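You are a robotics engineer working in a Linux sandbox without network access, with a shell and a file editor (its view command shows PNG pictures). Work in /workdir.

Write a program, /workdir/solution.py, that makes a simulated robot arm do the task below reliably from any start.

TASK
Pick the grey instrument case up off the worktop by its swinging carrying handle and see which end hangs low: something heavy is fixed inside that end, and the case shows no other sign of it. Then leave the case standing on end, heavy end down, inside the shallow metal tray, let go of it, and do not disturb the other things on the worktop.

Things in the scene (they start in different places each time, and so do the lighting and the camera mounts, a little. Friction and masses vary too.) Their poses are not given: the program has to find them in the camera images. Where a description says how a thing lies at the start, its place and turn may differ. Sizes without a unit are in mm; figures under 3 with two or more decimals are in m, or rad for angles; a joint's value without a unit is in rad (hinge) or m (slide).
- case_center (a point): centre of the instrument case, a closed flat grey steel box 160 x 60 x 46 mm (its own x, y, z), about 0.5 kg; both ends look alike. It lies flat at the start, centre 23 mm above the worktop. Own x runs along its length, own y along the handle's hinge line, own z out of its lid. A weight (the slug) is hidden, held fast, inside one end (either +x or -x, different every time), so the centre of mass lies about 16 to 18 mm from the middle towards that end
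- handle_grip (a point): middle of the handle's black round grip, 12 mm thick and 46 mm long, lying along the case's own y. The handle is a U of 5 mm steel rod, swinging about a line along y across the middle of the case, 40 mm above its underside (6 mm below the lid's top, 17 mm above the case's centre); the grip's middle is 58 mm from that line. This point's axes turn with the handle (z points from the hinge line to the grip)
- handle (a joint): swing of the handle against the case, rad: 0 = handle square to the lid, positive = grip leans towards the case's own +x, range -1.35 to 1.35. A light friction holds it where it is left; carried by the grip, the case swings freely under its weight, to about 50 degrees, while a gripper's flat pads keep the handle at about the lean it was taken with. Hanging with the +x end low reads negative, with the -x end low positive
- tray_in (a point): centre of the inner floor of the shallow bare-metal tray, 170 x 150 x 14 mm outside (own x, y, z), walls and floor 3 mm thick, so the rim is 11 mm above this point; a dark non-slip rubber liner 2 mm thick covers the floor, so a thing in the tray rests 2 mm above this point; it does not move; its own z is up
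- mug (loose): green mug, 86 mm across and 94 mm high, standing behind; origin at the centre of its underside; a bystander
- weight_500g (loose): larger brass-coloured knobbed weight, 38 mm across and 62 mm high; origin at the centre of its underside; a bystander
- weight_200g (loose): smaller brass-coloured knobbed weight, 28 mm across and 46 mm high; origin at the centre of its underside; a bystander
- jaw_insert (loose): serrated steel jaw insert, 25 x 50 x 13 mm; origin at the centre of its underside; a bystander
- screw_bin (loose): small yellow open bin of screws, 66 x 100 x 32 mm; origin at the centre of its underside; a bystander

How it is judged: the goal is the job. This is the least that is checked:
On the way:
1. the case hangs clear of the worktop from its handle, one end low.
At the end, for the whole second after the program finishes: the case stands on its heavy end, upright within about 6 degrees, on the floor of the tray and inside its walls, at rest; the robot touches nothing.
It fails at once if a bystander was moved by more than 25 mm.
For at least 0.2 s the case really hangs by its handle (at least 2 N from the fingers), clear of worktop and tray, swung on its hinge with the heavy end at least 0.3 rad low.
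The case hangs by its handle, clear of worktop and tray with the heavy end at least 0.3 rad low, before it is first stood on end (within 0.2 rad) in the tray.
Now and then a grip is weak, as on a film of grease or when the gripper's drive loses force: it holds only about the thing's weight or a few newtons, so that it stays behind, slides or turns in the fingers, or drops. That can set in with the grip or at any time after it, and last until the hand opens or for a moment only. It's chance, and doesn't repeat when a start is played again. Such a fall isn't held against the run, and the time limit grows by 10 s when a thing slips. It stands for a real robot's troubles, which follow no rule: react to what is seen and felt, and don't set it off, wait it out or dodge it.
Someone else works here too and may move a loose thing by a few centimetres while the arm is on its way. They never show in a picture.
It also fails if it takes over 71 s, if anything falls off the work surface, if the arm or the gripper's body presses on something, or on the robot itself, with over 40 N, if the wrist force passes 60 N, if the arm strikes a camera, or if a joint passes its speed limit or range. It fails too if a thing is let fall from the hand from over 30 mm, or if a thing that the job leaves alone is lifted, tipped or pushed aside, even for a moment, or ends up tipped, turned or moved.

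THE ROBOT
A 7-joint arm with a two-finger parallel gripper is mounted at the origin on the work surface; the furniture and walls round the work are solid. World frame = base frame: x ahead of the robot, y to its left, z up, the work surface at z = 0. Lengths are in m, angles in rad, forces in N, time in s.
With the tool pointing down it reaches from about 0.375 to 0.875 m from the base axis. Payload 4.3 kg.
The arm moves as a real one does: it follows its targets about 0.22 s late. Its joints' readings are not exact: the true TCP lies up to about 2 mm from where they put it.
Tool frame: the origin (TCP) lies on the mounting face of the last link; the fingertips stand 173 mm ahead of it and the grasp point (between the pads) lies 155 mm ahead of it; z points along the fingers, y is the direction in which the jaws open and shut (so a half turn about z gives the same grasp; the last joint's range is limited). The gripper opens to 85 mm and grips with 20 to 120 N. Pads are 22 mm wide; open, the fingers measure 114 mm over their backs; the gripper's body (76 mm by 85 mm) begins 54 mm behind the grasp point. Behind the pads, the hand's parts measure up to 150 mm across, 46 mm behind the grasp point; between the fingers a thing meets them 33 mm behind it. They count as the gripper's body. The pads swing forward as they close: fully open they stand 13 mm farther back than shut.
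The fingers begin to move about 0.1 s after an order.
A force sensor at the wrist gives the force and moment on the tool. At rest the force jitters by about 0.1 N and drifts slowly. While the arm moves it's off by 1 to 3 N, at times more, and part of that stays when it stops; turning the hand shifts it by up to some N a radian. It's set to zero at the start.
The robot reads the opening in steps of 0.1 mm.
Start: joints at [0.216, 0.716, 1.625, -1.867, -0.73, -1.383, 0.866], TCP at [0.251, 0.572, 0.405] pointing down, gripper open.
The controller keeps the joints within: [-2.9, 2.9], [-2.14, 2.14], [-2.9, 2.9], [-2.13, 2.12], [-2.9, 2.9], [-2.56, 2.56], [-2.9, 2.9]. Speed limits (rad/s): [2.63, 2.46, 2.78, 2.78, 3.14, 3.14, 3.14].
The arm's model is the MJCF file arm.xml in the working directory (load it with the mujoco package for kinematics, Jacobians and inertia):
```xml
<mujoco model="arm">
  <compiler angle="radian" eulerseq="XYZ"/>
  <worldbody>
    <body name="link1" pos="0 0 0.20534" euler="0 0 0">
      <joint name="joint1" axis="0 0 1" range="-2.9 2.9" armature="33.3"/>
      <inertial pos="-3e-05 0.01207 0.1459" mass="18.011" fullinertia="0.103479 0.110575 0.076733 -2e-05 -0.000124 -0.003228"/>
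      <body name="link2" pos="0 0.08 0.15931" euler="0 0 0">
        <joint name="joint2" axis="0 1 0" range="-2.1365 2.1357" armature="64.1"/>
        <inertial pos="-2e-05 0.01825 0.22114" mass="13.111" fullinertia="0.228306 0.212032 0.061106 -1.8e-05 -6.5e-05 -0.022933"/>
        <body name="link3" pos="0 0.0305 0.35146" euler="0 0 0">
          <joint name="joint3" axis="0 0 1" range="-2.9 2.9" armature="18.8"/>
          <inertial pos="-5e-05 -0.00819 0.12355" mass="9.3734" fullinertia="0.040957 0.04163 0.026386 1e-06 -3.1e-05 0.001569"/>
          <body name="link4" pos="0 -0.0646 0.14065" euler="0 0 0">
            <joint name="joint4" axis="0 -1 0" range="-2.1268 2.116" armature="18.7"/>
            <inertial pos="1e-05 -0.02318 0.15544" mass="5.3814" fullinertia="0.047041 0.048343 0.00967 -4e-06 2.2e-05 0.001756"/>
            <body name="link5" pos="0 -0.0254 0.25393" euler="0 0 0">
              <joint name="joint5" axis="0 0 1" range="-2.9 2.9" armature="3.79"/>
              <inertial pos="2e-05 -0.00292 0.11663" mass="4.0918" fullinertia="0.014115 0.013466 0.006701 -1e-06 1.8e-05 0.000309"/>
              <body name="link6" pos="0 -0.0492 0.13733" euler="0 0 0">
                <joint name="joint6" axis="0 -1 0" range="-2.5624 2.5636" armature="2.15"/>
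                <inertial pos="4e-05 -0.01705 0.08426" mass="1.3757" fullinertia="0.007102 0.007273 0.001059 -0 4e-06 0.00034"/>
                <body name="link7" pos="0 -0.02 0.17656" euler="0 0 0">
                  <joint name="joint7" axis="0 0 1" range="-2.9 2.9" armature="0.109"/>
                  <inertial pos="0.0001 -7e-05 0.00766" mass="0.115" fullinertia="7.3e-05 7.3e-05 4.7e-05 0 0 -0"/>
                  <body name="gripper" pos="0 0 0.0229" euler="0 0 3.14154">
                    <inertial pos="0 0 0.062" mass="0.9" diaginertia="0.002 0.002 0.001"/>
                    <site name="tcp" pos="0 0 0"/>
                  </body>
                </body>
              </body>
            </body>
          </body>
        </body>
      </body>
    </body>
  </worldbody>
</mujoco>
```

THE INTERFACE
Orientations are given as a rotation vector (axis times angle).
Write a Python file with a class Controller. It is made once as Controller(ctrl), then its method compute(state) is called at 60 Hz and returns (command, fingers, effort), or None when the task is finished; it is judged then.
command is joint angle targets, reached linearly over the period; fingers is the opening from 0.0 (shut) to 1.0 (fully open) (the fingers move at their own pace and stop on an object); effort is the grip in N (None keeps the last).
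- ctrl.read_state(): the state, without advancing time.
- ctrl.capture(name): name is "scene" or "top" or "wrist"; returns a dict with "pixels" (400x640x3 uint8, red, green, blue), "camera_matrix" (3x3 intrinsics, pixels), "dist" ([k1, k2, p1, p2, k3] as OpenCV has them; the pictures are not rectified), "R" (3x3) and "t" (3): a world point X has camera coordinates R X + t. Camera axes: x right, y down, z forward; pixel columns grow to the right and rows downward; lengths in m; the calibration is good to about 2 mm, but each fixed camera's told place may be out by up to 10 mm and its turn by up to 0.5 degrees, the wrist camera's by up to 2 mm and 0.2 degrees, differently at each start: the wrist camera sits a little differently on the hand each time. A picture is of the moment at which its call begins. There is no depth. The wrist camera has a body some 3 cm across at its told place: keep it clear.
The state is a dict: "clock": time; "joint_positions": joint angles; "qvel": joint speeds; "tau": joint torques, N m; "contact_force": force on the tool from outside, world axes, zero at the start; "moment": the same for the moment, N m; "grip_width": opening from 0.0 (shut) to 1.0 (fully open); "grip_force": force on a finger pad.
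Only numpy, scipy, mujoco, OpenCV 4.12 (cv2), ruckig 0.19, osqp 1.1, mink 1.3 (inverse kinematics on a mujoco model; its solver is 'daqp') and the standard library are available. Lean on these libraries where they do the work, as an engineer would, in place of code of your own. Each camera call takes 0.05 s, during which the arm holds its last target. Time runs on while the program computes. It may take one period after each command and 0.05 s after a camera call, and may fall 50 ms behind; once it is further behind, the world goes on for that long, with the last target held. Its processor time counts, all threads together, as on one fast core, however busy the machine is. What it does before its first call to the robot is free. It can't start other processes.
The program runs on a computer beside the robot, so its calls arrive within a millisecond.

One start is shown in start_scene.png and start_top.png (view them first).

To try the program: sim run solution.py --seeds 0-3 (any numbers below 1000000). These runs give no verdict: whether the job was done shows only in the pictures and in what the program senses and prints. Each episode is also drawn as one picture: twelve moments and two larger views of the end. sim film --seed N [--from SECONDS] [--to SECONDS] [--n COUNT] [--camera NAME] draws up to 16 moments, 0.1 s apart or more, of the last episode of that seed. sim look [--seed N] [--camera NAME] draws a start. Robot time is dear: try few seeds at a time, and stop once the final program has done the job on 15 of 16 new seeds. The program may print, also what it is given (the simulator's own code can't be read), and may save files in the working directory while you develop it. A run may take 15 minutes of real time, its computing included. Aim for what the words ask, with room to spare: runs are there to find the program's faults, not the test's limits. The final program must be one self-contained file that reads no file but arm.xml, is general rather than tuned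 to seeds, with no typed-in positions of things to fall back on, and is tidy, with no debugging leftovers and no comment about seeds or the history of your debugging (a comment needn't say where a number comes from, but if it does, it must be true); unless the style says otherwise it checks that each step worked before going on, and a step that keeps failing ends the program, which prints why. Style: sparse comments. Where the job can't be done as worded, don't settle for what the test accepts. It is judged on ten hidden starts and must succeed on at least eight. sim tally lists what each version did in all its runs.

View /workdir/start_scene.png

View /workdir/start_top.png

```bash
cd /workdir; ls -la; sim --help; sim run --help; sim film --help; sim look --help; nproc; python -V
```

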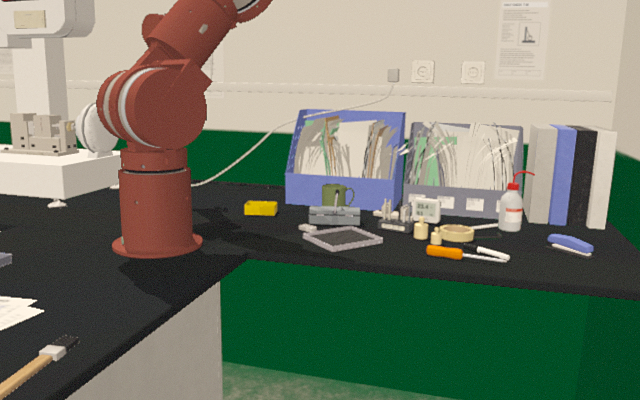

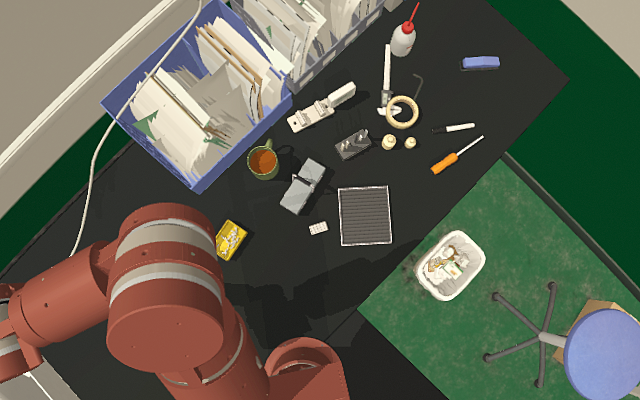

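```text
total 808
drwxr-xr-x  3 agent agent   4096 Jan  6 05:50 .
drwxr-xr-x 23 root  root    4096 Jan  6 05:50 ..
-rw-r--r--  1 agent agent   2425 Jan  1  1970 arm.xml
drwxr-xr-x  2 agent agent   4096 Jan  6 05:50 pics
-rw-r--r--  1 agent agent 424587 Jan  1  1970 start_scene.png
-rw-r--r--  1 agent agent 384719 Jan  1  1970 start_top.png
usage: sim [-h] {run,look,film,tally} ...

positional arguments:
  {run,look,film,tally}

options:
  -h, --help            show this help message and exit
usage: sim run [-h] [--seeds SEEDS] [--film] program

positional arguments:
  program

options:
  -h, --help     show this help message and exit
  --seeds SEEDS
  --film
usage: sim film [-h] [--seed SEED] [--from START] [--to STOP] [--n N]
                [--camera CAMERA]

options:
  -h, --help       show this help message and exit
  --seed SEED
  --from START
  --to STOP
  --n N
  --camera CAMERA
usage: sim look [-h] [--seed SEED] [--camera CAMERA]

options:
  -h, --help       show this help message and exit
  --seed SEED
  --camera CAMERA
4
Python 3.13.15
```

```bash
cd /workdir; mkdir -p data; cat > grab.py <<'E'
import pickle, numpy as np, os
class Controller:
    def __init__(s,c):
        s.c=c
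    def compute(s,st):
        d={n:s.c.capture(n) for n in ('scene','top','wrist')}
        d['st']=st
        k=int(abs(d['top']['t'][0])*1e7)%100000
        pickle.dump(d,open(f'data/g{k}.pkl','wb'))
        print(k,st)
        for n in ('scene','top','wrist'):
            c=d[n];print(n,c['camera_matrix'].round(1).tolist(),c['dist'],np.round(c['R'],3).tolist(),-np.array(c['R']).T@c['t'])
        return None
E
time sim run grab.py --seeds 0-7; ls pics data
```

```text
seed 0: ran (1.45 s)
  peaks (forces smoothed over 0.04 s; joint_speed as a share of its limit): {'wrist_N': 0.03, 'joint_speed': 0.0}
  printed:
    45788 {'clock': 0.0, 'joint_positions': array([ 0.21559018,  0.71621276,  1.62433314, -1.86707815, -0.72986112,
           -1.38332623,  0.8659193 ]), 'qvel': array([-0.00073157, -0.00031377, -0.00060254, -0.00034534,  0.0002127 ,
            0.00141454,  0.00025072]), 'tau': array([-5.70984237e-02, -8.76575669e+01,  2.64160429e+01,  2.37795046e+01,
           -1.67248003e+00,  1.98791809e-03,  1.19428252e-02]), 'contact_force': array([0., 0., 0.]), 'moment': array([-0.00278157, -0.00179922, -0.00418392]), 'grip_force': 0.0, 'grip_width': 1.0004683840749415}
    scene [[536.9, 0.0, 319.2], [0.0, 536.9, 201.1], [0.0, 0.0, 1.0]] [-0.04487792  0.          0.          0.          0.        ] [[0.858, -0.513, -0.034], [-0.132, -0.156, -0.979], [0.497, 0.844, -0.202]] [-0.33147956 -1.43569483  0.42441716]
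    top [[476.7, 0.0, 319.7], [0.0, 476.7, 198.3], [0.0, 0.0, 1.0]] [-0.14217781  0.          0.          0.          0.        ] [[-0.0, -1.0, 0.001], [-0.994, 0.0, -0.107], [0.107, -0.002, -0.994]] [ 0.36768476 -0.01255803  1.39409891]
    wrist [[382.7, 0.0, 313.9], [0.0, 382.7, 202.2], [0.0, 0.0, 1.0]] [-0.06979898  0.          0.          0.          0.        ] [[0.915, -0.402, -0.001], [-0.383, -0.872, 0.304], [-0.124, -0.278, -0.953]] [0.27832757 0.64546575 0.37356497]
seed 1: ran (1.45 s)
  peaks (forces smoothed over 0.04 s; joint_speed as a share of its limit): {'wrist_N': 0.03, 'joint_speed': 0.0}
  printed:
    80747 {'clock': 0.0, 'joint_positions': array([ 0.21560235,  0.71622391,  1.62431617, -1.86709026, -0.72985768,
           -1.38329405,  0.86589525]), 'qvel': array([-6.23247120e-04, -3.86578334e-05,  8.10789928e-04,  2.95512983e-04,
            3.05690842e-04,  8.52245519e-04,  4.62946732e-04]), 'tau': array([-5.53370368e-02, -8.76444606e+01,  2.64223436e+01,  2.37951063e+01,
           -1.66080503e+00,  7.02169053e-03,  1.17376144e-02]), 'contact_force': array([0., 0., 0.]), 'moment': array([ 0.00412874, -0.00944636,  0.0027948 ]), 'grip_force': 0.0, 'grip_width': 1.0004683840749415}
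    scene [[536.9, 0.0, 319.2], [0.0, 536.9, 201.1], [0.0, 0.0, 1.0]] [-0.04487792  0.          0.          0.          0.        ] [[0.859, -0.512, -0.003], [-0.107, -0.175, -0.979], [0.5, 0.841, -0.205]] [-0.313578   -1.41614161  0.42325546]
    top [[476.7, 0.0, 319.7], [0.0, 476.7, 198.3], [0.0, 0.0, 1.0]] [-0.14217781  0.          0.          0.          0.        ] [[-0.019, -1.0, 0.002], [-0.996, 0.019, -0.083], [0.083, -0.004, -0.997]] [ 0.36251388 -0.02173869  1.38643918]
    wrist [[382.7, 0.0, 313.9], [0.0, 382.7, 202.2], [0.0, 0.0, 1.0]] [-0.06979898  0.          0.          0.          0.        ] [[0.915, -0.402, -0.001], [-0.383, -0.872, 0.304], [-0.124, -0.278, -0.953]] [0.2783278  0.64546561 0.37356481]
seed 2: ran (1.45 s)
  peaks (forces smoothed over 0.04 s; joint_speed as a share of its limit): {'wrist_N': 0.03, 'joint_speed': 0.0}
  printed:
    6710 {'clock': 0.0, 'joint_positions': array([ 0.21561872,  0.71622433,  1.624324  , -1.86707928, -0.72987092,
           -1.38328429,  0.86590336]), 'qvel': array([ 0.000471  ,  0.00025691,  0.00045491, -0.0008854 ,  0.00021424,
            0.00047426,  0.00023396]), 'tau': array([-5.73348680e-02, -8.76564907e+01,  2.64027550e+01,  2.37793616e+01,
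           -1.66888940e+00,  2.87743020e-03, -2.23380903e-03]), 'contact_force': array([0., 0., 0.]), 'moment': array([ 0.00103981,  0.00542474, -0.00295452]), 'grip_force': 0.0, 'grip_width': 1.0004683840749415}
    scene [[536.9, 0.0, 319.2], [0.0, 536.9, 201.1], [0.0, 0.0, 1.0]] [-0.04487792  0.          0.          0.          0.        ] [[0.861, -0.509, 0.003], [-0.103, -0.18, -0.978], [0.498, 0.842, -0.207]] [-0.33742631 -1.43277189  0.42904345]
    top [[476.7, 0.0, 319.7], [0.0, 476.7, 198.3], [0.0, 0.0, 1.0]] [-0.14217781  0.          0.          0.          0.        ] [[-0.03, -1.0, -0.007], [-0.994, 0.031, -0.105], [0.106, 0.004, -0.994]] [ 0.35229238 -0.03117618  1.41977715]
    wrist [[382.7, 0.0, 313.9], [0.0, 382.7, 202.2], [0.0, 0.0, 1.0]] [-0.06979898  0.          0.          0.          0.        ] [[0.915, -0.402, -0.001], [-0.383, -0.872, 0.304], [-0.124, -0.278, -0.953]] [0.27832735 0.64546623 0.37356412]
seed 3: ran (1.45 s)
  peaks (forces smoothed over 0.04 s; joint_speed as a share of its limit): {'wrist_N': 0.03, 'joint_speed': 0.0}
  printed:
    47192 {'clock': 0.0, 'joint_positions': array([ 0.21560692,  0.71622214,  1.62431185, -1.86708067, -0.72984131,
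           -1.38330046,  0.86590719]), 'qvel': array([ 8.43169932e-05,  4.03109522e-04, -1.35220783e-04, -7.12917965e-04,
           -1.44652744e-04, -1.60786611e-04,  1.37354066e-04]), 'tau': array([-4.40284647e-02, -8.76508939e+01,  2.64095977e+01,  2.37673922e+01,
           -1.66923014e+00,  1.04847085e-02,  1.44729743e-02]), 'contact_force': array([0., 0., 0.]), 'moment': array([-0.00274785, -0.00382001, -0.00584146]), 'grip_force': 0.0, 'grip_width': 1.0004683840749415}
    scene [[536.9, 0.0, 319.2], [0.0, 536.9, 201.1], [0.0, 0.0, 1.0]] [-0.04487792  0.          0.          0.          0.        ] [[0.869, -0.495, 0.027], [-0.08, -0.194, -0.978], [0.489, 0.847, -0.208]] [-0.32657179 -1.42019238  0.43359702]
    top [[476.7, 0.0, 319.7], [0.0, 476.7, 198.3], [0.0, 0.0, 1.0]] [-0.14217781  0.          0.          0.          0.        ] [[-0.012, -1.0, -0.001], [-0.996, 0.012, -0.09], [0.09, 0.0, -0.996]] [ 0.36707725 -0.03135328  1.41385022]
    wrist [[382.7, 0.0, 313.9], [0.0, 382.7, 202.2], [0.0, 0.0, 1.0]] [-0.06979898  0.          0.          0.          0.        ] [[0.915, -0.402, -0.001], [-0.383, -0.872, 0.304], [-0.124, -0.278, -0.953]] [0.27832743 0.64546588 0.37356493]
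seed 4: ran (1.45 s)
  peaks (forces smoothed over 0.04 s; joint_speed as a share of its limit): {'wrist_N': 0.03, 'joint_speed': 0.0}
  printed:
    74957 {'clock': 0.0, 'joint_positions': array([ 0.21560521,  0.71622442,  1.62432056, -1.86707091, -0.72985515,
           -1.38330129,  0.86588079]), 'qvel': array([-0.00020497, -0.00033593, -0.00032912, -0.00017063,  0.00013946,
            0.00014156,  0.00013543]), 'tau': array([-5.26314119e-02, -8.76670978e+01,  2.64048082e+01,  2.37817652e+01,
           -1.67519240e+00,  2.01317275e-02, -5.40883064e-03]), 'contact_force': array([0., 0., 0.]), 'moment': array([ 0.01085003, -0.00779295,  0.01165169]), 'grip_force': 0.0, 'grip_width': 1.0004683840749415}
    scene [[536.9, 0.0, 319.2], [0.0, 536.9, 201.1], [0.0, 0.0, 1.0]] [-0.04487792  0.          0.          0.          0.        ] [[0.861, -0.509, 0.003], [-0.114, -0.197, -0.974], [0.496, 0.838, -0.228]] [-0.32051105 -1.41059515  0.44848934]
    top [[476.7, 0.0, 319.7], [0.0, 476.7, 198.3], [0.0, 0.0, 1.0]] [-0.14217781  0.          0.          0.          0.        ] [[-0.035, -0.999, 0.005], [-0.993, 0.035, -0.109], [0.109, -0.008, -0.994]] [ 0.36552424 -0.02411271  1.38128866]
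    wrist [[382.7, 0.0, 313.9], [0.0, 382.7, 202.2], [0.0, 0.0, 1.0]] [-0.06979898  0.          0.          0.          0.        ] [[0.915, -0.402, -0.001], [-0.383, -0.872, 0.304], [-0.124, -0.278, -0.953]] [0.2783281  0.64546534 0.37356486]
seed 5: ran (1.45 s)
  peaks (forces smoothed over 0.04 s; joint_speed as a share of its limit): {'wrist_N': 0.03, 'joint_speed': 0.0}
  printed:
    94268 {'clock': 0.0, 'joint_positions': array([ 0.21560784,  0.71621152,  1.6243174 , -1.86709922, -0.72985283,
           -1.38331658,  0.86587711]), 'qvel': array([-0.00035413, -0.00066363,  0.00023624, -0.00035689,  0.00018188,
           -0.00064436, -0.00029406]), 'tau': array([-4.71647690e-02, -8.76702811e+01,  2.64168205e+01,  2.37613594e+01,
           -1.67755748e+00, -3.77520788e-04,  1.72913453e-02]), 'contact_force': array([0., 0., 0.]), 'moment': array([-0.00091695,  0.00245439,  0.00393441]), 'grip_force': 0.0, 'grip_width': 1.0004683840749415}
    scene [[536.9, 0.0, 319.2], [0.0, 536.9, 201.1], [0.0, 0.0, 1.0]] [-0.04487792  0.          0.          0.          0.        ] [[0.856, -0.517, -0.014], [-0.114, -0.161, -0.98], [0.505, 0.84, -0.197]] [-0.32266802 -1.40550653  0.42401998]
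    top [[476.7, 0.0, 319.7], [0.0, 476.7, 198.3], [0.0, 0.0, 1.0]] [-0.14217781  0.          0.          0.          0.        ] [[-0.022, -1.0, 0.002], [-0.993, 0.022, -0.116], [0.116, -0.004, -0.993]] [ 0.34120002 -0.02465293  1.41247212]
    wrist [[382.7, 0.0, 313.9], [0.0, 382.7, 202.2], [0.0, 0.0, 1.0]] [-0.06979898  0.          0.          0.          0.        ] [[0.915, -0.402, -0.001], [-0.383, -0.872, 0.304], [-0.124, -0.278, -0.953]] [0.27832715 0.64546635 0.37356427]
seed 6: ran (1.45 s)
  peaks (forces smoothed over 0.04 s; joint_speed as a share of its limit): {'wrist_N': 0.03, 'joint_speed': 0.0}
  printed:
    9111 {'clock': 0.0, 'joint_positions': array([ 0.21558909,  0.71620952,  1.62431696, -1.86708588, -0.72987496,
           -1.38328639,  0.86589816]), 'qvel': array([ 5.80474551e-05, -3.93923867e-04, -2.25425429e-04, -1.15837032e-04,
            6.12123163e-06,  9.62968653e-05,  2.05586875e-04]), 'tau': array([-4.15165560e-02, -8.76451397e+01,  2.64166022e+01,  2.37818557e+01,
           -1.68334886e+00,  9.59559165e-03,  2.58698762e-03]), 'contact_force': array([0., 0., 0.]), 'moment': array([0.0047734 , 0.00173709, 0.00221394]), 'grip_force': 0.0, 'grip_width': 1.0004683840749415}
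    scene [[536.9, 0.0, 319.2], [0.0, 536.9, 201.1], [0.0, 0.0, 1.0]] [-0.04487792  0.          0.          0.          0.        ] [[0.86, -0.51, -0.018], [-0.122, -0.171, -0.978], [0.495, 0.843, -0.209]] [-0.3128118  -1.40445346  0.44919795]
    top [[476.7, 0.0, 319.7], [0.0, 476.7, 198.3], [0.0, 0.0, 1.0]] [-0.14217781  0.          0.          0.          0.        ] [[0.025, -1.0, -0.0], [-0.994, -0.025, -0.102], [0.102, 0.003, -0.995]] [ 0.34721133 -0.04237808  1.41623152]
    wrist [[382.7, 0.0, 313.9], [0.0, 382.7, 202.2], [0.0, 0.0, 1.0]] [-0.06979898  0.          0.          0.          0.        ] [[0.915, -0.402, -0.001], [-0.383, -0.872, 0.304], [-0.124, -0.278, -0.953]] [0.27832772 0.64546564 0.37356493]
seed 7: ran (1.45 s)
  peaks (forces smoothed over 0.04 s; joint_speed as a share of its limit): {'wrist_N': 0.03, 'joint_speed': 0.0}
  printed:
    57182 {'clock': 0.0, 'joint_positions': array([ 0.21559354,  0.71622484,  1.62431437, -1.86710389, -0.72985505,
           -1.38331264,  0.86589752]), 'qvel': array([ 4.27459836e-05,  5.80545235e-05,  6.18884410e-04, -7.69889440e-04,
            1.28326709e-04,  5.79757689e-04, -1.41973657e-04]), 'tau': array([-3.02054092e-02, -8.76655788e+01,  2.63948042e+01,  2.37939843e+01,
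           -1.67615605e+00, -1.21027882e-02,  1.29061172e-02]), 'contact_force': array([0., 0., 0.]), 'moment': array([-0.00582677,  0.0039021 ,  0.01057103]), 'grip_force': 0.0, 'grip_width': 1.0004683840749415}
    scene [[536.9, 0.0, 319.2], [0.0, 536.9, 201.1], [0.0, 0.0, 1.0]] [-0.04487792  0.          0.          0.          0.        ] [[0.849, -0.528, -0.017], [-0.115, -0.153, -0.982], [0.516, 0.835, -0.19]] [-0.34648036 -1.42572388  0.41885467]
    top [[476.7, 0.0, 319.7], [0.0, 476.7, 198.3], [0.0, 0.0, 1.0]] [-0.14217781  0.          0.          0.          0.        ] [[-0.014, -1.0, 0.026], [-0.996, 0.012, -0.093], [0.093, -0.027, -0.995]] [ 0.36282823 -0.01492706  1.38419601]
    wrist [[382.7, 0.0, 313.9], [0.0, 382.7, 202.2], [0.0, 0.0, 1.0]] [-0.06979898  0.          0.          0.          0.        ] [[0.915, -0.402, -0.001], [-0.383, -0.872, 0.304], [-0.124, -0.278, -0.953]] [0.27832826 0.64546511 0.37356512]
8 run
data:
g45788.pkl
g47192.pkl
g57182.pkl
g6710.pkl
g74957.pkl
g80747.pkl
g9111.pkl
g94268.pkl

pics:

real	0m20.182s
user	0m0.037s
sys	0m0.008s
```

```bash
cd /workdir; i=0; for k in 45788 80747 6710 47192 74957 94268 9111 57182; do mv data/g$k.pkl data/s$i.pkl; i=$((i+1)); done
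cat > v.py <<'E'
import pickle,cv2,numpy as np
D=[pickle.load(open(f'data/s{i}.pkl','rb')) for i in range(8)]
t=[cv2.resize(d['top']['pixels'][100:290,210:450],None,fx=2,fy=2,interpolation=cv2.INTER_CUBIC) for d in D]
cv2.imwrite('pics/a.png',np.vstack([np.hstack(t[:4]),np.hstack(t[4:])])[...,::-1])
t=[cv2.resize(d['scene']['pixels'][170:270,270:430],None,fx=3,fy=3,interpolation=cv2.INTER_CUBIC) for d in D]
cv2.imwrite('pics/b.png',np.vstack([np.hstack(t[:4]),np.hstack(t[4:])])[...,::-1])
cv2.imwrite('pics/c.png',D[0]['wrist']['pixels'][...,::-1])
E
python v.py
```

View /workdir/pics/a.png

View /workdir/pics/b.png

View /workdir/pics/c.png

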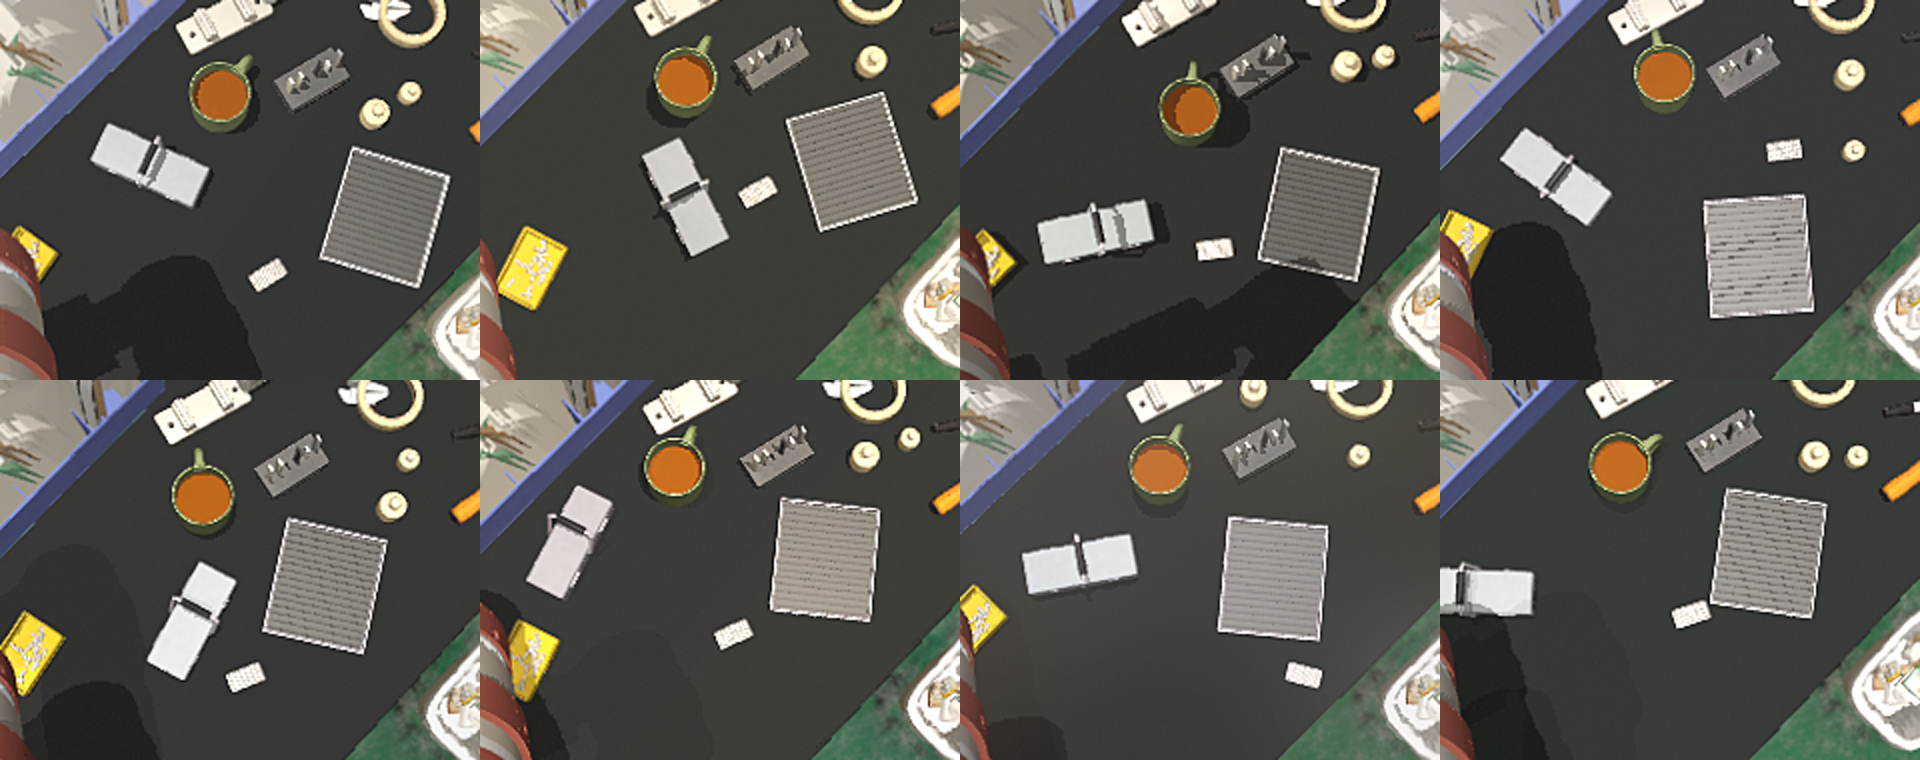

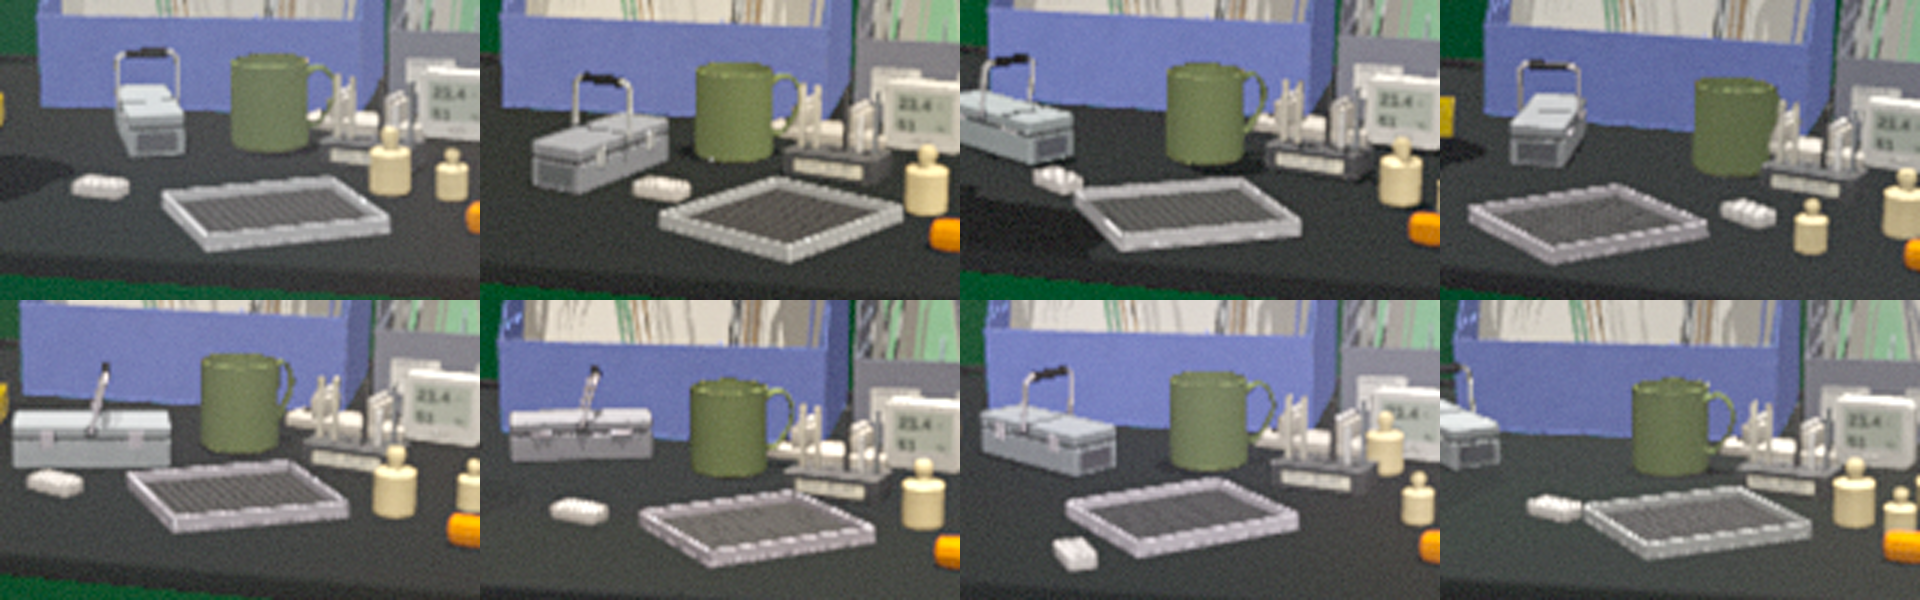

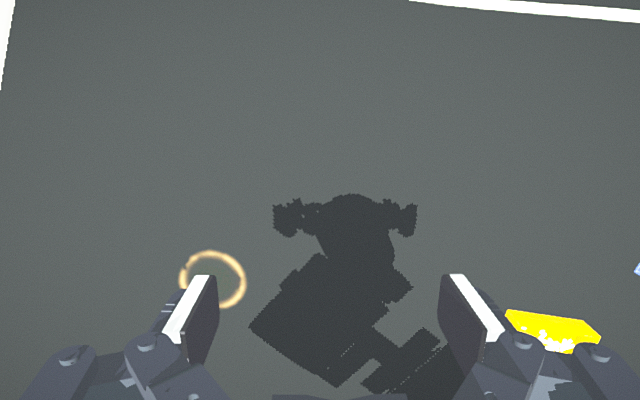

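```bash
cd /workdir; cat > base.py <<'E'
import cv2
import mink
import mujoco
import numpy as np
from ruckig import InputParameter, Ruckig, Trajectory
from scipy.interpolate import CubicSpline
from scipy.spatial.transform import Rotation

cv2.setNumThreads(1)

DT = 1 / 60
LAG = 0.22
EX, EY, EZ = np.eye(3)
JOINT_SPEED = np.array([2.63, 2.46, 2.78, 2.78, 3.14, 3.14, 3.14])
CASE_HALF = np.array([0.080, 0.030, 0.023])
TRAY_HALF = np.array([0.085, 0.075])
TRAY_RIM = 0.014


def turn(axis, angle):
    return Rotation.from_rotvec(np.asarray(axis) * angle).as_matrix()


class View:
    def __init__(self, shot):
        self.rgb = np.asarray(shot["pixels"])
        self.K, self.dist, self.R, self.t = (
            np.asarray(shot[k], float) for k in ("camera_matrix", "dist", "R", "t"))
        self.eye = -self.R.T @ self.t

    def project(self, points):
        c = points @ self.R.T + self.t
        xy = c[..., :2] / np.maximum(c[..., 2:], 1e-3)
        r2 = np.minimum((xy ** 2).sum(-1, keepdims=True), 1.5)
        k1, k2, _, _, k3 = self.dist
        return xy * (1 + r2 * (k1 + r2 * (k2 + r2 * k3))) * self.K[[0, 1], [0, 1]] + self.K[:2, 2]

CELL=0.003
GX=np.arange(0.15,0.95,CELL); GY=np.arange(-0.65,0.65,CELL)
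def plan_view(view,z):
    x,y=np.meshgrid(GX,GY)
    uv=view.project(np.stack([x,y,np.full_like(x,z)],-1)).astype(np.float32)
    return cv2.remap(view.rgb,uv,None,cv2.INTER_LINEAR)

def find_rectangles(view,half,z,count=3):
    rgb=plan_view(view,z).astype(np.float32)
    g=cv2.GaussianBlur(np.log(rgb.min(-1)+15),(0,0),0.8)
    gx,gy=cv2.Sobel(g,cv2.CV_32F,1,0,scale=1/8),cv2.Sobel(g,cv2.CV_32F,0,1,scale=1/8)
    n=np.hypot(gx,gy)+0.06
    gx,gy=gx/n,gy/n
    best=np.full(g.shape,-1,np.float32); yaws=np.zeros(g.shape)
    pad=45;H,W=g.shape
    for yaw in np.arange(0,np.pi,np.pi/60):
        R=turn(EZ,yaw)[:2,:2]; sides=[]
        for k in (0,1):
            d=np.pad((gx*np.float32(R[0,k])+gy*np.float32(R[1,k])),pad); d=d*np.abs(d)
            for s in (-1,1):
                pts=np.rint((s*half[k]*R[:,k]+np.linspace(-.85,.85,8)[:,None]*half[1-k]*R[:,1-k])/CELL).astype(int)+pad
                sides.append(-s*sum(d[j:j+H,i:i+W] for i,j in pts)/len(pts))
        sc=0.7*np.mean(sides,0)+0.3*np.min(sides,0)
        yaws[sc>best]=yaw; best=np.maximum(best,sc)
    out=[]
    for _ in range(count):
        _,v,_,(i,j)=cv2.minMaxLoc(best)
        out.append((v,GX[i],GY[j],yaws[j,i])); cv2.circle(best,(i,j),12,-1,-1)
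    return out
E
cat > t.py <<'E'
from base import *
import pickle,time
for i in range(8):
    d=pickle.load(open(f'data/s{i}.pkl','rb'));v=View(d['top']);t=time.time()
    print(i,np.round(find_rectangles(v,CASE_HALF,.046,2),3).tolist(),np.round(find_rectangles(v,TRAY_HALF+.001,.014,2),3).tolist(),round(time.time()-t,2))
m=mujoco.MjModel.from_xml_path('arm.xml');c=mink.Configuration(m);c.update(d['st']['joint_positions'])
T=c.get_transform_frame_to_world('tcp','site').as_matrix();w=View(d['wrist'])
print(T,T[:3,:3].T@(w.eye-T[:3,3]),w.R@T[:3,:3])
cv2.imwrite('pics/a.png',cv2.resize(plan_view(v,0)[::-1,:,::-1],None,fx=2,fy=2))
E
python t.py
```

View /workdir/pics/a.png

```text
0 [[0.703, 0.561, 0.088, 1.152], [0.319, 0.78, -0.029, 2.042]] [[0.673, 0.489, -0.254, 2.827], [0.332, 0.342, -0.437, 2.356]] 0.75
1 [[0.704, 0.477, -0.005, 0.419], [0.314, 0.768, -0.017, 2.042]] [[0.733, 0.525, -0.248, 0.262], [0.29, 0.336, -0.428, 2.356]] 0.62
2 [[0.698, 0.453, 0.097, 1.728], [0.403, 0.435, 0.181, 1.78]] [[0.723, 0.471, -0.23, 2.88], [0.358, 0.342, -0.443, 2.356]] 0.5
3 [[0.704, 0.522, 0.121, 0.89], [0.308, 0.777, -0.038, 2.042]] [[0.729, 0.405, -0.173, 0.052], [0.34, 0.342, -0.455, 2.356]] 0.53
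4 [[0.75, 0.453, 0.007, 2.618], [0.312, 0.765, -0.029, 2.042]] [[0.738, 0.498, -0.188, 2.88], [0.326, 0.333, -0.434, 2.356]] 0.47
5 [[0.655, 0.558, 0.157, 2.618], [0.316, 0.771, -0.032, 2.042]] [[0.711, 0.528, -0.218, 3.037], [0.347, 0.33, -0.443, 2.356]] 0.49
6 [[0.689, 0.504, 0.109, 1.78], [0.293, 0.777, -0.032, 2.042]] [[0.669, 0.495, -0.176, 3.089], [0.328, 0.339, -0.455, 2.356]] 0.48
7 [[0.696, 0.471, 0.208, 1.571], [0.322, 0.777, -0.029, 2.042]] [[0.715, 0.525, -0.212, 2.985], [0.313, 0.348, -0.44, 2.356]] 0.5
[[ 4.02070726e-01  9.15608444e-01 -5.54583027e-04  2.51341651e-01]
 [ 9.15608307e-01 -4.02071013e-01 -5.73423542e-04  5.72125493e-01]
 [-7.48013197e-04 -2.77224006e-04 -9.99999682e-01  4.04296507e-01]
 [ 0.00000000e+00  0.00000000e+00  0.00000000e+00  1.00000000e+00]] [ 0.07802388 -0.00477004  0.03067436] [[-3.63943748e-04  9.99999250e-01  1.16956844e-03]
 [-9.52850090e-01  8.11170428e-06 -3.03441439e-01]
 [-3.03441221e-01 -1.22485901e-03  9.52849372e-01]]
```

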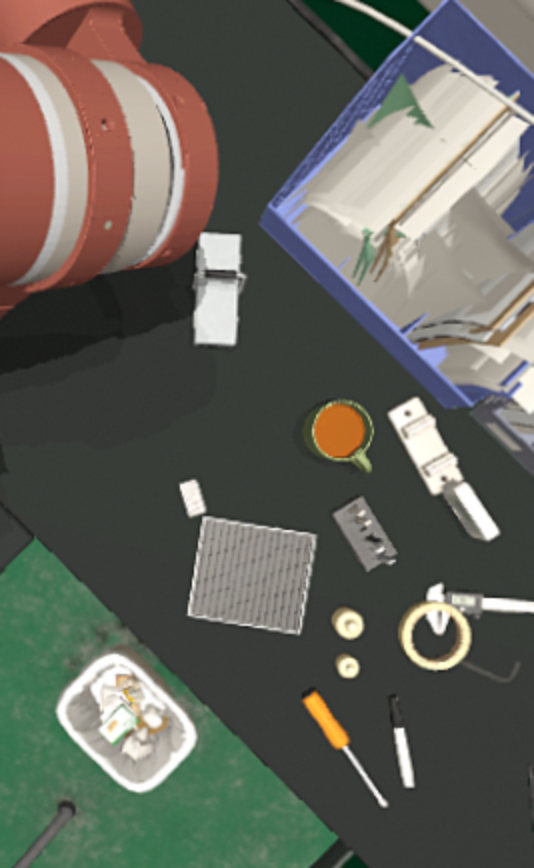

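```bash
cd /workdir; cat > arm_part.py <<'E'

def frame(R, p):
    T = np.eye(4)
    T[:3, :3], T[:3, 3] = R, p
    return T

def tool_down(yaw):
    y = np.array([np.cos(yaw), np.sin(yaw), 0])
    return np.column_stack([np.cross(y, -EZ), y, -EZ])

def line(A, B):
    w = Rotation.from_matrix(B[:3, :3] @ A[:3, :3].T).as_rotvec()
    return lambda s: frame(turn(w, s) @ A[:3, :3], A[:3, 3] + s * (B[:3, 3] - A[:3, 3]))

class Arm:
    def __init__(self):
        self.model = mujoco.MjModel.from_xml_path("arm.xml")
        self.config = mink.Configuration(self.model)
        self.tool = mink.FrameTask("tcp", "site", position_cost=1.0, orientation_cost=0.3)
        self.posture = mink.PostureTask(self.model, cost=np.array([0, 1, 1, 0, .3, 0, 0]) * 2e-3, gain=0.02)
        self.limits = [mink.ConfigurationLimit(self.model, min_distance_from_limits=0.05)]
    def fk(self, q):
        self.config.update(q)
        return self.config.get_transform_frame_to_world("tcp", "site").as_matrix()
    def ik(self, T, q, steps=3):
        self.config.update(q)
        self.tool.set_target(mink.SE3.from_matrix(T))
        for _ in range(steps):
            v = mink.solve_ik(self.config, [self.tool, self.posture], 1.0, "daqp", damping=1e-6, limits=self.limits)
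            self.config.integrate_inplace(v, 1.0)
        return self.config.q, np.linalg.norm(self.tool.compute_error(self.config))
E
cat base.py arm_part.py > grab.py; cat >> grab.py <<'E'
import pickle,time
class Controller:
    def __init__(s,c):
        s.c=c; s.arm=Arm(); s.g=s.run()
    def compute(s,st):
        s.st=st
        return next(s.g,None)
    def move(s,T,dur):
        f=line(s.arm.fk(s.q),T); Q=[s.q];t=time.time()
        for x in np.linspace(0,1,21)[1:]:
            q,e=s.arm.ik(f(x),Q[-1]);Q.append(q)
        print(np.round(q,2),e,time.time()-t)
        sp=CubicSpline(np.linspace(0,1,21),Q)
        for x in np.linspace(0,1,int(dur*60)):
            s.q=sp(x**3*(10-15*x+6*x*x)); yield s.q,1.,None
        for i in range(42):
            yield s.q,1.,None
            if i%10==0: print('  ',np.round(1e3*(s.arm.fk(s.st['joint_positions'])-T)[:3,3],2),s.st['contact_force'].round(2),s.st['moment'].round(3))
    def run(s):
        s.q=s.st['joint_positions'].copy(); s.arm.posture.set_target(s.q)
        top=s.c.capture('top');v=View(top)
        ca=find_rectangles(v,CASE_HALF,.046,1)[0];tr=find_rectangles(v,TRAY_HALF,.014,1)[0]
        yaw=ca[3]
        if tool_down(yaw)[:2,0]@ca[1:3]<0: yaw+=np.pi
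        out={'ca':ca,'tr':tr,'top':top}
        for n,o in (('c',ca),('t',tr)):
            yield from s.move(frame(tool_down(yaw),[o[1],o[2],.36]),2.5 if n=='c' else 1.3)
            out[n]={k:s.c.capture(k) for k in ('wrist','top','scene')}
        pickle.dump(out,open('data/l%d.pkl'%(ca[2]*1000),'wb'))
E
sim run grab.py --seeds 2-5; cat > v.py <<'E'
import pickle,cv2,numpy as np,glob
D=[pickle.load(open(f,'rb')) for f in sorted(glob.glob('data/l*'))]
cv2.imwrite('pics/a.png',np.vstack([np.hstack([d['c']['wrist']['pixels'],d['t']['wrist']['pixels'],d['c']['top']['pixels']]) for d in D])[...,::-1])
E
python v.py
```

View /workdir/pics/a.png

```text
seed 2: ran (7.25 s, 0.4 s of it while the program computed)
  peaks (forces smoothed over 0.04 s; joint_speed as a share of its limit): {'wrist_N': 2.5, 'joint_speed': 0.86}
  printed:
    [-0.01  0.28  0.4  -2.08 -0.15 -0.81  0.33] 2.252186551539652e-06 0.013831138610839844
       [-2.65  3.16  1.39] [-1.19 -1.45  0.18] [-0.003 -0.015 -0.021]
       [-1.64  0.94 -0.22] [-1.28 -1.07  0.11] [-0.017 -0.007 -0.021]
       [-1.44  0.84 -0.53] [-1.17 -1.09  0.12] [ 0.008 -0.002 -0.026]
       [-1.25  0.36 -0.5 ] [-1.28 -1.06  0.15] [ 0.007 -0.012 -0.022]
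       [-1.12 -0.15 -0.5 ] [-1.16 -1.03  0.29] [ 0.006 -0.016 -0.023]
    [-0.97  0.34  0.8  -2.03 -0.32 -0.89 -0.16] 2.6129408711637166e-05 0.010787725448608398
       [-0.44 11.49 -0.94] [-1.43 -2.62 -0.6 ] [-0.07  -0.002 -0.019]
       [-0.67  0.1  -1.02] [-1.43 -1.43  0.07] [-0.027 -0.005 -0.021]
       [-0.4   0.73 -0.59] [-1.4  -1.04 -0.  ] [ 0.008 -0.011 -0.027]
       [ 0.48  1.5  -0.12] [-1.43 -0.99  0.14] [ 0.017 -0.019 -0.021]
       [0.84 1.48 0.17] [-1.34 -0.88  0.34] [ 0.014 -0.012 -0.023]
seed 3: ran (7.25 s, 0.4 s of it while the program computed)
  peaks (forces smoothed over 0.04 s; joint_speed as a share of its limit): {'wrist_N': 1.91, 'joint_speed': 0.67}
  printed:
    [-0.43  0.37  0.99 -2.05 -0.39 -0.92  1.46] 1.8993471241225382e-05 0.012508392333984375
       [-3.51  2.91  0.27] [ 0.22 -2.61 -0.63] [-0.043 -0.014 -0.016]
       [-1.22  1.6   0.01] [-0.33 -2.28 -0.32] [-0.028  0.008 -0.007]
       [-0.85  1.18  0.07] [-0.25 -2.34 -0.24] [-0.017  0.001 -0.017]
       [-0.3   0.57  0.17] [-0.46 -2.24 -0.37] [-0.034  0.016 -0.014]
       [-0.1   0.14  0.  ] [-0.26 -2.3  -0.45] [-0.026 -0.004  0.001]
    [-0.46  0.28  0.21 -2.08 -0.08 -0.8   0.47] 2.7270748059651264e-06 0.010562419891357422
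       [ 7.51 12.4   0.32] [-0.07 -3.47 -0.3 ] [-0.077  0.032 -0.009]
       [ 2.69  2.1  -0.09] [-0.26 -2.56 -0.71] [-0.047  0.016 -0.017]
       [ 0.84  1.19 -0.2 ] [-0.14 -2.25 -0.1 ] [-0.027  0.013 -0.013]
       [0.58 0.86 0.14] [-0.07 -2.18 -0.34] [-0.033  0.008 -0.022]
       [0.52 0.75 0.14] [-0.   -2.26 -0.25] [-0.014 -0.005 -0.014]
seed 4: ran (7.25 s, 0.4 s of it while the program computed)
  peaks (forces smoothed over 0.04 s; joint_speed as a share of its limit): {'wrist_N': 2.76, 'joint_speed': 0.96}
  printed:
    [-0.12  0.28  0.3  -2.07 -0.11 -0.81 -0.8 ] 6.682160417823093e-05 0.011577844619750977
       [-4.87  2.95  0.62] [-0.13  1.02  0.1 ] [-0.017 -0.016  0.001]
       [-3.34  0.68 -0.74] [-0.35  0.83  0.26] [ 0.023  0.018 -0.006]
       [-0.9   1.34 -0.19] [0.25 0.53 0.35] [ 0.021 -0.003 -0.011]
       [-0.36  0.95 -0.  ] [ 0.27  0.41 -0.07] [ 0.018 -0.011 -0.003]
       [-0.33  0.19 -0.09] [ 0.23  0.45 -0.07] [ 0.027 -0.008 -0.004]
    [-0.97  0.36  0.92 -2.04 -0.36 -0.91 -0.89] 2.1063365357235295e-05 0.010539531707763672
       [-1.3   7.12 -0.67] [ 0.13 -0.32 -0.46] [-0.029 -0.004  0.008]
       [-0.6   0.57 -0.62] [-0.14  0.19  0.22] [-0.016  0.011 -0.003]
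       [-0.42  0.55 -0.16] [-0.22  0.5  -0.29] [ 0.018 -0.001  0.002]
       [0.4  1.36 0.33] [-0.04  0.62 -0.08] [ 0.022  0.012 -0.003]
       [0.47 1.31 0.44] [-0.07  0.53 -0.03] [ 0.014  0.006 -0.013]
seed 5: ran (7.25 s, 0.4 s of it while the program computed)
  peaks (forces smoothed over 0.04 s; joint_speed as a share of its limit): {'wrist_N': 1.54, 'joint_speed': 0.44}
  printed:
    [-0.59  0.54  1.35 -2.01 -0.6  -1.08 -0.01] 9.461588844631585e-06 0.01148080825805664
       [-3.13  4.05  0.14] [ 0.99 -0.33  0.18] [-0.001 -0.048  0.001]
       [-1.36  1.75  0.09] [ 0.1  -0.08  0.  ] [-0.002 -0.017 -0.004]
       [-0.68  1.04  0.36] [ 0.18 -0.06  0.36] [ 0.002 -0.016  0.017]
       [-0.25  0.48  0.19] [ 0.15 -0.04 -0.29] [-0.005 -0.019  0.013]
       [-0.11  0.14 -0.01] [ 0.21  0.05 -0.22] [-0.001 -0.025 -0.002]
    [-1.24  0.51  1.32 -2.03 -0.57 -1.05 -0.7 ] 1.104454255718748e-05 0.010802507400512695
       [ 0.21 14.29 -1.09] [ 0.71 -0.54  0.14] [-0.074 -0.016  0.002]
       [-0.71  2.23 -0.88] [ 0.5  -0.48 -0.15] [-0.024 -0.033 -0.005]
       [-0.11  2.02 -0.06] [ 0.52  0.01 -0.51] [ 0.009 -0.043  0.006]
       [0.42 1.77 0.47] [ 0.53 -0.27 -0.37] [-0.011 -0.039  0.015]
       [0.55 1.62 0.53] [ 0.53 -0.19 -0.04] [-0.004 -0.039 -0.   ]
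seed 2 drawn, picture: /workdir/pics/film_12_2.png
seed 3 drawn, picture: /workdir/pics/film_12_3.png
seed 4 drawn, picture: /workdir/pics/film_12_4.png
seed 5 drawn, picture: /workdir/pics/film_12_5.png
4 run
```

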